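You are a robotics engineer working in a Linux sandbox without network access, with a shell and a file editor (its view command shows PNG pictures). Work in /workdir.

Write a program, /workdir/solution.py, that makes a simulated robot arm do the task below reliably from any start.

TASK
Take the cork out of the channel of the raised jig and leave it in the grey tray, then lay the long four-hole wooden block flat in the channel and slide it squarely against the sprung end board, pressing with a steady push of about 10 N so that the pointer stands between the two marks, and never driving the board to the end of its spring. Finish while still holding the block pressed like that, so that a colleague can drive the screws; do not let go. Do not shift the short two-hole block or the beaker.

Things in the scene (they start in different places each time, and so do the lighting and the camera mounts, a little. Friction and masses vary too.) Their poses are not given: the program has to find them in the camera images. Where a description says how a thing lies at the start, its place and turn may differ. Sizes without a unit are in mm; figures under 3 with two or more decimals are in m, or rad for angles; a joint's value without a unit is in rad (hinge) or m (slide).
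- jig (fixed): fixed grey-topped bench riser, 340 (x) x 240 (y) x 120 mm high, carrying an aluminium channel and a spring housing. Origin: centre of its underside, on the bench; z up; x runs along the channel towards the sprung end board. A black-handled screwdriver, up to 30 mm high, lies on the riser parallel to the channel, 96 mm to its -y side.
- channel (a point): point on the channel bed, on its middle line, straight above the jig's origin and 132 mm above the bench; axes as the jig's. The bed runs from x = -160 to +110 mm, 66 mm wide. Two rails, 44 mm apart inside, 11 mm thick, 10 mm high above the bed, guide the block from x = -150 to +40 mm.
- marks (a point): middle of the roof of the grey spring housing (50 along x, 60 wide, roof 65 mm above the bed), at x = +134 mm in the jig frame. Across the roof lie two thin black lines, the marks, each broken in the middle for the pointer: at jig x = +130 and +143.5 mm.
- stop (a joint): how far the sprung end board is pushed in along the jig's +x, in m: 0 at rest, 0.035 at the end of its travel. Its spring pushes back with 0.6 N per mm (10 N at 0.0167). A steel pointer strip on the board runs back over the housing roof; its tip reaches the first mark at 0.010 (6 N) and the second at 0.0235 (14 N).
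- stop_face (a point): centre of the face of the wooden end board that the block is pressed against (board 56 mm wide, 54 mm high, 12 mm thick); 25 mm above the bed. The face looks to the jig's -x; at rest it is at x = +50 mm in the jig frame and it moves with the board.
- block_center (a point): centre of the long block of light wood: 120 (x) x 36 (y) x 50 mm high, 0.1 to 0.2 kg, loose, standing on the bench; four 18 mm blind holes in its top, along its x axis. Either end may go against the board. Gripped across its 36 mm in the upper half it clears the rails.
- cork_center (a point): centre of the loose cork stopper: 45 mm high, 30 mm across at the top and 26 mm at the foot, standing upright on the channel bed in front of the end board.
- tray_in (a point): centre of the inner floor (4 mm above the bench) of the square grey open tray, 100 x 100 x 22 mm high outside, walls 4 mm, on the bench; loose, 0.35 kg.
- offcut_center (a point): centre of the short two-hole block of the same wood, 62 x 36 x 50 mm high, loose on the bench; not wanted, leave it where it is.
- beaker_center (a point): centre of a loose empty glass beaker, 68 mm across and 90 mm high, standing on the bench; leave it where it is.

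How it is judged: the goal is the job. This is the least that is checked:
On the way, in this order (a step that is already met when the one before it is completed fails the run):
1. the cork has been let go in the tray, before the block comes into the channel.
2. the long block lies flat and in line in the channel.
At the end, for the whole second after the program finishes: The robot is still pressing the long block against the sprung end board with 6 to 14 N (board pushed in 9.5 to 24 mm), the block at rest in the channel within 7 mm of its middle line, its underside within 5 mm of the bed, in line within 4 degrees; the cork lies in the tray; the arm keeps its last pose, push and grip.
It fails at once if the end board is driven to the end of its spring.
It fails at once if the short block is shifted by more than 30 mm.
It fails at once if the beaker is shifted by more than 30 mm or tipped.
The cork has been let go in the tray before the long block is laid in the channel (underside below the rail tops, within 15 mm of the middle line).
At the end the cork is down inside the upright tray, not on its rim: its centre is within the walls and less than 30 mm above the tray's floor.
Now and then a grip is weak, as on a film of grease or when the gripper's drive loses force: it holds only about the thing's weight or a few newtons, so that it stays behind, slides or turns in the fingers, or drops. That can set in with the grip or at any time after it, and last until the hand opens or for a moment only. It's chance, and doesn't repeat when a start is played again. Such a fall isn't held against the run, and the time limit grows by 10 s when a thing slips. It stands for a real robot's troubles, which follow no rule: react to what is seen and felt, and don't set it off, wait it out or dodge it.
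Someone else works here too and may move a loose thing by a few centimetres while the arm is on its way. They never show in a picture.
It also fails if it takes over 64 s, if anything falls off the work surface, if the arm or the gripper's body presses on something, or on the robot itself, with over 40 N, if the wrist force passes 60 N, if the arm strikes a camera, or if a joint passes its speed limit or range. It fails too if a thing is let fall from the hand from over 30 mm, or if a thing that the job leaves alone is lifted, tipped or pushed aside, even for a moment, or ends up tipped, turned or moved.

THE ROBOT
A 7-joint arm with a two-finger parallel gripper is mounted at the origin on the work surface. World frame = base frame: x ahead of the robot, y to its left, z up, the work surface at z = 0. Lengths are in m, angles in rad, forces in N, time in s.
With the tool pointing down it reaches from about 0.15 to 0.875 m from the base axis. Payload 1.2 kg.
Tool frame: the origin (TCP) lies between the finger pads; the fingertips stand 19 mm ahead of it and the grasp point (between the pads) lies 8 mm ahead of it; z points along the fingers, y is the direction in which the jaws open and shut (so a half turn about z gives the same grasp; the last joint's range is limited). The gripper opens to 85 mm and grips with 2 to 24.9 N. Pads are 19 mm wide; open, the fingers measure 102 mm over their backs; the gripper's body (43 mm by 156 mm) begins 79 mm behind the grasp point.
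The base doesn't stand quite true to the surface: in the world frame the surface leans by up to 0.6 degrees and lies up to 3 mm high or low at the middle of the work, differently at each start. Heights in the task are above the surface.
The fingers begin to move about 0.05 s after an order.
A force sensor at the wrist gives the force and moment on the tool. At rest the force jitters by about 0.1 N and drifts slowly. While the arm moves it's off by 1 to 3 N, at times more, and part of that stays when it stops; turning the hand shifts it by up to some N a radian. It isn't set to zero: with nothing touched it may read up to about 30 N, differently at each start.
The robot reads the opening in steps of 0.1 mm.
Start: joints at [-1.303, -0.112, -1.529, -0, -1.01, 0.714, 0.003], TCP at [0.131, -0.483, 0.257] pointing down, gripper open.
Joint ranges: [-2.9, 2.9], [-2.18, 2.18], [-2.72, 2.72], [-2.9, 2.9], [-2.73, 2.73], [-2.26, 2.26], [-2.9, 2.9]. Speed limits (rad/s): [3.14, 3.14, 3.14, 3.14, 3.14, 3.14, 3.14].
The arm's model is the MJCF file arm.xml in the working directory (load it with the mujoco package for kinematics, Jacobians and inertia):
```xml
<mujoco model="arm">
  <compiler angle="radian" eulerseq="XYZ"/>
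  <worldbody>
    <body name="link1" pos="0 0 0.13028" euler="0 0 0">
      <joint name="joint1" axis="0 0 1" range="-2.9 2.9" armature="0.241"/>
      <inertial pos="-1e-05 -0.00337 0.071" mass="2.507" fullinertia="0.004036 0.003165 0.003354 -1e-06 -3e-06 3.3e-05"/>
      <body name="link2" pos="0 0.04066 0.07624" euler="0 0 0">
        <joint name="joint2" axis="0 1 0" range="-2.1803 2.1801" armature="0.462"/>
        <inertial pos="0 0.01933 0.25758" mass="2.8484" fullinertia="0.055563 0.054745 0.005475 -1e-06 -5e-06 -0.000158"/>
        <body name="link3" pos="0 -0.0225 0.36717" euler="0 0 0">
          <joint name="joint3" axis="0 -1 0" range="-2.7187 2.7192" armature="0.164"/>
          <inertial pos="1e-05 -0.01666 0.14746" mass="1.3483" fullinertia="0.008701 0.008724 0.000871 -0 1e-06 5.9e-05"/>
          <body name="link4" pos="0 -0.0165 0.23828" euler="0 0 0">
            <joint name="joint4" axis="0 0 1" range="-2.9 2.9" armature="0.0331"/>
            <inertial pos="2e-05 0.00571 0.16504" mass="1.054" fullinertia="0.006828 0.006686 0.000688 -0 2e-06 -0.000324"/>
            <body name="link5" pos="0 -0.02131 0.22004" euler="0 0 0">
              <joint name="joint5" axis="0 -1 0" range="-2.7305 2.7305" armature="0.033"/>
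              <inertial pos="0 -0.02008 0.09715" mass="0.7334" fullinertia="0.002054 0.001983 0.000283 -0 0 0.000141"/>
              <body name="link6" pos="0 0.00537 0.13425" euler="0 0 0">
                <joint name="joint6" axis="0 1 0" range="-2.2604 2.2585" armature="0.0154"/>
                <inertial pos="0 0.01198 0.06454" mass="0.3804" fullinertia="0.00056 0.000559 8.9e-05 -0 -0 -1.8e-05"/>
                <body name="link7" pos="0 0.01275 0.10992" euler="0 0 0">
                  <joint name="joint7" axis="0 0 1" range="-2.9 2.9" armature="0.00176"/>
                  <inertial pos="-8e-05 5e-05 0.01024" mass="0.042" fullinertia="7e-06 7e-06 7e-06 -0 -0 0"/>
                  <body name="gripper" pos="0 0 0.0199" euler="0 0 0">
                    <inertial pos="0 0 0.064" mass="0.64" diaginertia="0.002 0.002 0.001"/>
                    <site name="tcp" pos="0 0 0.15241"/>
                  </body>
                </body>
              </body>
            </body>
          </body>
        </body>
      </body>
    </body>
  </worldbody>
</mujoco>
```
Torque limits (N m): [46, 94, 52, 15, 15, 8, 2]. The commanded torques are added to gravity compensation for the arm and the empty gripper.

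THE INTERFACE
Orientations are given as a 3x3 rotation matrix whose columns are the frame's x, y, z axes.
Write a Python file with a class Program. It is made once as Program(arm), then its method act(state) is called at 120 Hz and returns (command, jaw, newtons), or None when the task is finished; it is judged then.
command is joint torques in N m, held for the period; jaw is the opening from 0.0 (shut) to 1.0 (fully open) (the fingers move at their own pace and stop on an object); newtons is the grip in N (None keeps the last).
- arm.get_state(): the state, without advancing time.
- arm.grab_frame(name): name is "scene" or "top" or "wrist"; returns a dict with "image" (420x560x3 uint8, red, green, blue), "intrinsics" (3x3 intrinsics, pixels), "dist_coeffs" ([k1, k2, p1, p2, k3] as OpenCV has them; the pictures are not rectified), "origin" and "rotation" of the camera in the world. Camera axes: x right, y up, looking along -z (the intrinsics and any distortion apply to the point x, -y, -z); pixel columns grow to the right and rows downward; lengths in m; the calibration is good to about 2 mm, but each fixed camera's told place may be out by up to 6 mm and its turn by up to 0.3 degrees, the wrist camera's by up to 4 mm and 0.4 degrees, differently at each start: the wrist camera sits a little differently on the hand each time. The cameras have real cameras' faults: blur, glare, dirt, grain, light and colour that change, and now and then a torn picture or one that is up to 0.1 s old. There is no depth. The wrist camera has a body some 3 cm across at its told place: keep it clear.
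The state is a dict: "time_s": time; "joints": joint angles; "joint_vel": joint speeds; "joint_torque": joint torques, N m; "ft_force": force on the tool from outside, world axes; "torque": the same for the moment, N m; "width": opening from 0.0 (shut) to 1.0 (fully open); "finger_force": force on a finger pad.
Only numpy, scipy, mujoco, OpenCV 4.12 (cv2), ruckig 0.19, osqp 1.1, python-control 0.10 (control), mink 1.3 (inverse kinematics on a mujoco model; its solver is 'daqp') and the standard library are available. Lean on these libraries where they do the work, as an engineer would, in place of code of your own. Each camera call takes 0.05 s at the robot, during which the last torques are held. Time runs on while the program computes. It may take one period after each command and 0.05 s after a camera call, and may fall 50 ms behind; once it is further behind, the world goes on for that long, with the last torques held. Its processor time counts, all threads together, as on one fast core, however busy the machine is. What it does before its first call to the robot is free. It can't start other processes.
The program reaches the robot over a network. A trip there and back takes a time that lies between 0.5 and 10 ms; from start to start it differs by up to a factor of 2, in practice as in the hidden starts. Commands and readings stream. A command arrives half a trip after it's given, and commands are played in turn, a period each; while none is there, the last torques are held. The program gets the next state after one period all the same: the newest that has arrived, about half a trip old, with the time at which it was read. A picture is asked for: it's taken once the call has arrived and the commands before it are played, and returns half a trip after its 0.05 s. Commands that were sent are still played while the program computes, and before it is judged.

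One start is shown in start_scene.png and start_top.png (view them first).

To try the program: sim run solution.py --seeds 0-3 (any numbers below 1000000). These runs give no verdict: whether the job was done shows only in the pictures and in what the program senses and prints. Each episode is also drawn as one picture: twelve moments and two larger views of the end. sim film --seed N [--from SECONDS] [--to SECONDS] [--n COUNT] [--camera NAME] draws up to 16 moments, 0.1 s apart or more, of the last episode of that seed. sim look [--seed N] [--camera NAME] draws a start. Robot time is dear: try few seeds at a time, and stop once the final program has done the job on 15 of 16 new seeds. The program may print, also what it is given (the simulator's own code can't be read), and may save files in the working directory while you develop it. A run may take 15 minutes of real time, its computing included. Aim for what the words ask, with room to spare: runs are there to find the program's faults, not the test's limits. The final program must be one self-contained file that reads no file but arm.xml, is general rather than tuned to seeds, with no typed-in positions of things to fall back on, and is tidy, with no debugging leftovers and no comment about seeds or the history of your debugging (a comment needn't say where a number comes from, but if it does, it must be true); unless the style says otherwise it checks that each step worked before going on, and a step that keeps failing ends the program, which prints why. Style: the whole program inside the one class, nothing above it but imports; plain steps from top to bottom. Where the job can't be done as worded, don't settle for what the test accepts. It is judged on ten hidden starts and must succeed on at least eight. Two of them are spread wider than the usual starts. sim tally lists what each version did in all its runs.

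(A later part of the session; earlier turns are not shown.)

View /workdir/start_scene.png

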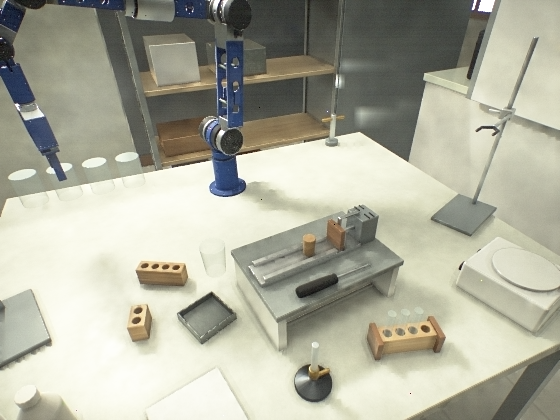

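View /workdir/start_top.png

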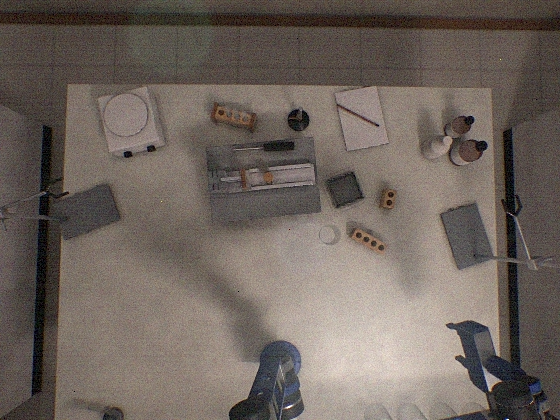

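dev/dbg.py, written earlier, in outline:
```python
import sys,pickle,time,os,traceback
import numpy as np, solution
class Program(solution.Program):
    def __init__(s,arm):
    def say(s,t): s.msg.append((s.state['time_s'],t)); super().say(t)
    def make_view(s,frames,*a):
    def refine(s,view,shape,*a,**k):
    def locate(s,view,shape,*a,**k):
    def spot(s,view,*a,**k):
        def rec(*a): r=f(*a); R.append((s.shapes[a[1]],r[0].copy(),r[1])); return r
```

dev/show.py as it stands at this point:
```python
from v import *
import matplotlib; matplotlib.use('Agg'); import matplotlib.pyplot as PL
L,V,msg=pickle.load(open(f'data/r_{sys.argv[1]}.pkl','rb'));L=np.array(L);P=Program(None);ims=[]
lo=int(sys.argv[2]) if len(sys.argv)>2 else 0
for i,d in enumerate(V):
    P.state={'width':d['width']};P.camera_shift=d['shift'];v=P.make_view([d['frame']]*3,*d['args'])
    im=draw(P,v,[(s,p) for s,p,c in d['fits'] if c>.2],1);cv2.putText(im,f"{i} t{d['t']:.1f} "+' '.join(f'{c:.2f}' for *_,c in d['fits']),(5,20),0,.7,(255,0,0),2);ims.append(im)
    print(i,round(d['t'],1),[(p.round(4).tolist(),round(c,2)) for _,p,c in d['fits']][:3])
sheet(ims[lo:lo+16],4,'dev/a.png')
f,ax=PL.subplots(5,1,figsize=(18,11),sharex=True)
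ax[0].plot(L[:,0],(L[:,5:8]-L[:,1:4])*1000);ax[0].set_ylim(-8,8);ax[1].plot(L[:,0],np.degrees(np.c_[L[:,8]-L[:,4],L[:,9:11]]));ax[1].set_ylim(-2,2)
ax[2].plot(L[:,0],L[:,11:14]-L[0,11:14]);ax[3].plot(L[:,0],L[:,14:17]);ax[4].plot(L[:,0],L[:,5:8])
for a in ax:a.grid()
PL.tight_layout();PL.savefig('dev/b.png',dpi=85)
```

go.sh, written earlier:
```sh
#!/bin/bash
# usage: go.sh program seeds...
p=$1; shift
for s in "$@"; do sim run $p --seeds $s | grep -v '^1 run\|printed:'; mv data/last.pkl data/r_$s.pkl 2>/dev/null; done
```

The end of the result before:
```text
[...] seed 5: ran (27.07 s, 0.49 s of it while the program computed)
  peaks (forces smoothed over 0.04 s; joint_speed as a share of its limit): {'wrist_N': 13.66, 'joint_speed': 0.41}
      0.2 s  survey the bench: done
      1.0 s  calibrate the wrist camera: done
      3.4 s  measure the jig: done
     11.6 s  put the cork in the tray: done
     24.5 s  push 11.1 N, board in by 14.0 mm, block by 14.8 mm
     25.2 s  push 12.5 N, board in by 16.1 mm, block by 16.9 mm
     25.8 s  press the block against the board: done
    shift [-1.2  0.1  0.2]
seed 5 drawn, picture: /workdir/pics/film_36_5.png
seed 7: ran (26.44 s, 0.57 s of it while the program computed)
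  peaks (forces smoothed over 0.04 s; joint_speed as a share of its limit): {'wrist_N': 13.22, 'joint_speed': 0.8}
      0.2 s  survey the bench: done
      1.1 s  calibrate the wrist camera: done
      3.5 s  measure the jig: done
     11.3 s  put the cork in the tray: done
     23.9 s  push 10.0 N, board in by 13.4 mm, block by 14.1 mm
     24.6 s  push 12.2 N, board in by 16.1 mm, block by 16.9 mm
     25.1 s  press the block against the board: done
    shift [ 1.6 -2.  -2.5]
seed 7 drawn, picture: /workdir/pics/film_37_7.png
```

```bash
cd /workdir; python - <<'E'
import pickle,numpy as np
np.set_printoptions(precision=2,suppress=True,linewidth=200)
L,V,m=pickle.load(open('data/r_7.pkl','rb'));L=np.array(L)
v=np.diff(L[:,17:24],axis=0)/np.maximum(np.diff(L[:,:1],axis=0),1e-3);i=np.abs(v).max(1).argmax();print(L[i,:5],v[i],np.abs(v).max(0),L[:,17:24].min(0),L[:,17:24].max(0))
E
cat > dev/inj.py <<'E'
import sys,json; sys.path.insert(0,'/workdir/dev')
import dbg
class Program(dbg.Program):
    t0=None
    def act(s,st):
        if not hasattr(s,'cfg'): s.cfg=json.load(open('/workdir/dev/inj.json'))
        r=super().act(st)
        if r is None: return r
        size,delay,mode=s.cfg
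        if s.t0 is None and s.held==size and s.firm(): s.t0=st['time_s']
        if s.t0 is not None and st['time_s']>s.t0+delay:
            if not hasattr(s,'said'): s.said=1; print('INJECT',st['time_s'],s.goal.round(3))
            if mode=='drop' and st['time_s']<s.t0+delay+.25: return r[0],(size+.003)/.085,r[2]
            if mode=='weak' and not hasattr(s,'over'):
                if s.opening>0: s.over=1
                else: return r[0],r[1],2
        return r
E
inj(){ echo "[$2,$3,\"$4\"]" > dev/inj.json; dev/go.sh dev/inj.py $1; }
inj 8 0.028 1.3 drop; inj 9 0.028 2.0 drop;  inj 10 0.036 2.3 drop; inj 11 0.036 2.9 drop
```

```text
[ 7.27  0.52 -0.04  0.21  1.85] [-0.83 -0.04 -0.04 -0.    0.   -0.01 -2.54] [1.2  0.7  0.64 0.35 0.28 0.4  2.54] [-1.3  -0.4  -1.8  -0.01 -1.14  0.45 -2.55] [ 0.25  0.25 -1.33  0.   -0.79  0.8   0.  ]
seed 8: ran (40.47 s, 0.5 s of it while the program computed)
  peaks (forces smoothed over 0.04 s; joint_speed as a share of its limit): {'wrist_N': 11.71, 'joint_speed': 0.49}; upsets: ['tray was moved 16 mm at 9.5 s']
      0.2 s  survey the bench: done
      1.0 s  calibrate the wrist camera: done
      3.6 s  measure the jig: done
    INJECT 7.7917 [0.455 0.108 0.255 1.733]
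     12.2 s  put the cork in the tray: the cork fell
     23.7 s  put the cork in the tray: done
     37.9 s  push 9.3 N, board in by 13.7 mm, block by 14.0 mm
     38.6 s  push 10.8 N, board in by 16.5 mm, block by 16.9 mm
     39.2 s  press the block against the board: done
    shift [ 2.2 -2.4 -2.1]
seed 8 drawn, picture: /workdir/pics/film_38_8.png
seed 9: ran (49.45 s, 0.49 s of it while the program computed)
  peaks (forces smoothed over 0.04 s; joint_speed as a share of its limit): {'wrist_N': 10.84, 'joint_speed': 0.54}; upsets: ['tray was moved 22 mm at 8.0 s']
      0.2 s  survey the bench: done
      1.0 s  calibrate the wrist camera: done
      4.0 s  measure the jig: done
    INJECT 8.45 [ 0.608 -0.168  0.196  1.731]
     10.8 s  put the cork in the tray: the cork fell
     38.2 s  put the cork in the tray: the cork is not in the tray
     42.9 s  put the cork in the tray: the fingers met something on the way down
     44.6 s  put the cork in the tray: the fingers met something on the way down
     46.4 s  put the cork in the tray: the fingers met something on the way down
     48.1 s  put the cork in the tray: the fingers met something on the way down
     48.1 s  giving up: could not put the cork in the tray: the fingers met something on the way down
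    shift [ 1.3  0.7 -1.9]
seed 9 drawn, picture: /workdir/pics/film_39_9.png
seed 10: stopped at 64.00 s: out of time (64.0 s, 2.54 s of it while the program computed)
  peaks (forces smoothed over 0.04 s; joint_speed as a share of its limit): {'wrist_N': 2.98, 'joint_speed': 0.42}
      0.2 s  survey the bench: done
      1.1 s  calibrate the wrist camera: done
      3.5 s  measure the jig: done
     11.4 s  put the cork in the tray: done
    INJECT 18.7333 [ 0.501 -0.311  0.206  0.462]
     24.4 s  press the block against the board: the block fell
    shift [ 3.8 -3.6 -0.1]
    shift [ 3.8 -3.6 -0.1]
seed 10 drawn, picture: /workdir/pics/film_40_10.png
seed 11: ran (30.91 s, 0.83 s of it while the program computed)
  peaks (forces smoothed over 0.04 s; joint_speed as a share of its limit): {'wrist_N': 4.6, 'joint_speed': 0.42}
      0.3 s  survey the bench: done
      1.1 s  calibrate the wrist camera: done
      3.8 s  measure the jig: done
     17.1 s  put the cork in the tray: done
    INJECT 24.8 [0.516 0.006 0.202 1.11 ]
     29.2 s  giving up: cannot see the block lying anywhere in a way that it can be used
    shift [ 4.7  0.3 -0.9]
seed 11 drawn, picture: /workdir/pics/film_41_11.png
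```

```bash
cd /workdir; python dev/show.py 9 3 | cut -c1-120; cp dev/a.png dev/a9.png; python dev/show.py 11 3 | cut -c1-120; cp dev/a.png dev/a11.png; python dev/show.py 10 8 | cut -c1-120
```

View /workdir/dev/a9.png

View /workdir/dev/a11.png

View /workdir/dev/a.png

```text
0 0.2 [([0.6088, 0.0895, 0.0, 1.731, 0.0, 0.0], np.float64(0.66)), ([0.6029, 0.1261, 0.0, 4.873, 0.0, 0.0], np.float64(0
1 1.0 [([0.1288, -0.4783, 0.2471, -1.3087, 0.0, 0.0028], np.float64(0.64))]
2 4.0 [([0.6025, 0.0883, -0.0037, 1.7309, 0.0, 0.0], np.float64(0.61)), ([0.6022, 0.0691, 0.1283, 0.0, 0.0, 0.0], np.flo
3 5.0 [([0.6024, 0.0683, 0.128, 0.0, 0.0, 0.0], np.float64(0.68))]
4 10.8 [([0.5591, -0.173, 0.0, 3.3827, 0.0, 0.0], np.float64(0.73))]
5 14.3 [([0.5587, -0.1738, 0.0005, 3.3168, 0.0, 0.0], np.float64(0.65))]
6 18.9 [([0.6098, -0.1147, -0.0003, 0.0851, 0.0, 0.0], np.float64(0.49))]
7 21.4 [([0.616, -0.0628, -0.0003, 0.159, 0.0, 0.0], np.float64(0.46))]
8 23.3 [([0.5721, -0.0608, -0.0002, 0.2572, 0.0, 0.0], np.float64(0.47))]
9 25.6 [([0.6844, 0.0243, 0.1223, 0.0875, 0.0, 0.0], np.float64(0.51))]
10 28.0 [([0.7039, -0.0151, 0.1228, 0.1663, 0.0, 0.0], np.float64(0.42))]
11 29.3 [([0.66, 0.0618, 0.1223, 0.4534, 0.0, 0.0], np.float64(0.43))]
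12 31.8 [([0.6846, 0.0241, 0.1223, 0.0906, 0.0, 0.0], np.float64(0.5))]
13 38.2 [([0.6547, -0.0228, 0.1221, 0.1573, 0.0, 0.0], np.float64(0.46)), ([0.6777, 0.023, 0.1266, 3.627, 0.0, 0.0], np.
14 40.5 [([0.679, 0.0223, 0.1271, 3.4406, 0.0, 0.0], np.float64(0.63))]
15 41.4 [([0.6791, 0.0226, 0.1276, 3.4562, 0.0, 0.0], np.float64(0.65))]
16 43.3 [([0.6796, 0.0225, 0.1279, 3.4549, 0.0, 0.0], np.float64(0.65))]
17 45.1 [([0.6801, 0.0216, 0.1282, 3.457, 0.0, 0.0], np.float64(0.65))]
18 46.8 [([0.6806, 0.021, 0.1285, 3.4646, 0.0, 0.0], np.float64(0.65))]
0 0.3 [([0.5669, 0.1583, 0.0, 1.2703, 0.0, 0.0], np.float64(0.65)), ([0.5669, 0.1579, 0.0, 4.4119, 0.0, 0.0], np.float64
1 1.1 [([0.1309, -0.4742, 0.2462, -1.3031, -0.0002, 0.0028], np.float64(0.62))]
2 3.8 [([0.5747, 0.1591, -0.006, 1.266, 0.0, 0.0], np.float64(0.65)), ([0.548, 0.0884, 0.1258, 0.0, 0.0, 0.0], np.float6
3 4.8 [([0.5477, 0.0885, 0.1254, 0.0, 0.0, 0.0], np.float64(0.7))]
4 9.2 [([0.5497, -0.2682, -0.0019, 0.9665, 0.0, 0.0], np.float64(0.64))]
5 11.2 [([0.5431, -0.2778, -0.0025, 0.9688, 0.0, 0.0], np.float64(0.7))]
6 12.2 [([0.5494, -0.2682, -0.0029, 0.9664, 0.0, 0.0], np.float64(0.67))]
7 12.8 [([0.5431, -0.2777, -0.003, 0.9691, 0.0, 0.0], np.float64(0.7))]
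8 13.9 [([0.5495, -0.2679, -0.0029, 0.9682, 0.0, 0.0], np.float64(0.67))]
9 14.6 [([0.5537, -0.2617, -0.0028, 1.0027, 0.0, 0.0], np.float64(0.59))]
10 17.1 [([0.5482, -0.2648, -0.0037, 0.8623, 0.0, 0.0], np.float64(0.54)), ([0.553, -0.2645, -0.0003, 0.0, 0.0, 0.0], np
11 19.6 [([0.384, -0.3223, -0.0029, 0.6707, 0.0, 0.0], np.float64(0.84))]
12 20.5 [([0.3838, -0.3222, -0.0036, 0.6723, 0.0, 0.0], np.float64(0.84))]
13 22.8 [([0.3841, -0.3215, 0.0404, 0.674, -0.007, -0.0006], np.float64(0.85))]
14 26.8 [([0.7291, 0.1713, 0.1201, 1.3965, 0.0, 0.0], np.float64(0.39))]
15 29.2 [([0.7715, 0.144, 0.12, 1.2965, 0.0, 0.0], np.float64(0.59))]
0 0.2 [([0.4815, 0.0699, 0.0, 1.3395, 0.0, 0.0], np.float64(0.73)), ([0.508, 0.1815, 0.0, 4.4767, 0.0, 0.0], np.float64(
1 1.1 [([0.1319, -0.4738, 0.2456, -1.3088, 0.003, 0.0028], np.float64(0.62))]
2 3.5 [([0.4807, 0.0705, -0.002, 1.3436, 0.0, 0.0], np.float64(0.65)), ([0.4755, 0.0314, 0.1298, 0.0, 0.0, 0.0], np.floa
3 4.6 [([0.4756, 0.0315, 0.1292, 0.0, 0.0, 0.0], np.float64(0.7))]
4 8.8 [([0.5539, -0.2379, -0.001, -0.023, 0.0, 0.0], np.float64(0.69))]
5 11.4 [([0.5588, -0.2379, -0.0007, -0.0217, 0.0, 0.0], np.float64(0.66)), ([0.5545, -0.2379, 0.003, 0.0, 0.0, 0.0], np.
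6 14.2 [([0.5065, -0.3756, -0.0005, 0.297, 0.0, 0.0], np.float64(0.83))]
7 15.1 [([0.5066, -0.3757, -0.0006, 0.2972, 0.0, 0.0], np.float64(0.83))]
8 17.4 [([0.5062, -0.3763, 0.0413, 0.2977, -0.0017, 0.0001], np.float64(0.87))]
9 21.1 [([0.6769, -0.3194, -0.0009, 1.3943, 0.0, 0.0], np.float64(0.34))]
10 23.5 [([0.6716, -0.3489, -0.0009, 1.4905, 0.0, 0.0], np.float64(0.55))]
11 26.9 [([0.6662, -0.3777, -0.0013, 1.235, 0.0, 0.0], np.float64(0.36))]
12 28.6 [([0.6677, -0.3761, -0.001, 1.2399, 0.0, 0.0], np.float64(0.38))]
13 31.1 [([0.6716, -0.3488, -0.001, 1.4901, 0.0, 0.0], np.float64(0.55))]
14 34.0 [([0.6662, -0.3776, -0.0013, 1.2351, 0.0, 0.0], np.float64(0.35))]
15 35.7 [([0.6684, -0.3764, -0.001, 1.2698, 0.0, 0.0], np.float64(0.39))]
16 38.3 [([0.6716, -0.3488, -0.001, 1.4906, 0.0, 0.0], np.float64(0.55))]
17 41.1 [([0.6663, -0.3777, -0.0013, 1.2357, 0.0, 0.0], np.float64(0.35))]
18 42.8 [([0.6677, -0.3762, -0.001, 1.2382, 0.0, 0.0], np.float64(0.38))]
19 45.4 [([0.6717, -0.3489, -0.0009, 1.4904, 0.0, 0.0], np.float64(0.55))]
20 48.1 [([0.6662, -0.3776, -0.0013, 1.2353, 0.0, 0.0], np.float64(0.34))]
21 49.9 [([0.6684, -0.3765, -0.001, 1.27, 0.0, 0.0], np.float64(0.39))]
22 52.4 [([0.6716, -0.3489, -0.0009, 1.4911, 0.0, 0.0], np.float64(0.55))]
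23 55.3 [([0.6662, -0.3777, -0.0013, 1.2357, 0.0, 0.0], np.float64(0.34))]
24 57.0 [([0.6677, -0.3762, -0.001, 1.239, 0.0, 0.0], np.float64(0.38))]
25 59.5 [([0.6717, -0.3489, -0.0009, 1.4913, 0.0, 0.0], np.float64(0.55))]
26 62.4 [([0.6662, -0.3777, -0.0013, 1.2357, 0.0, 0.0], np.float64(0.35))]
```

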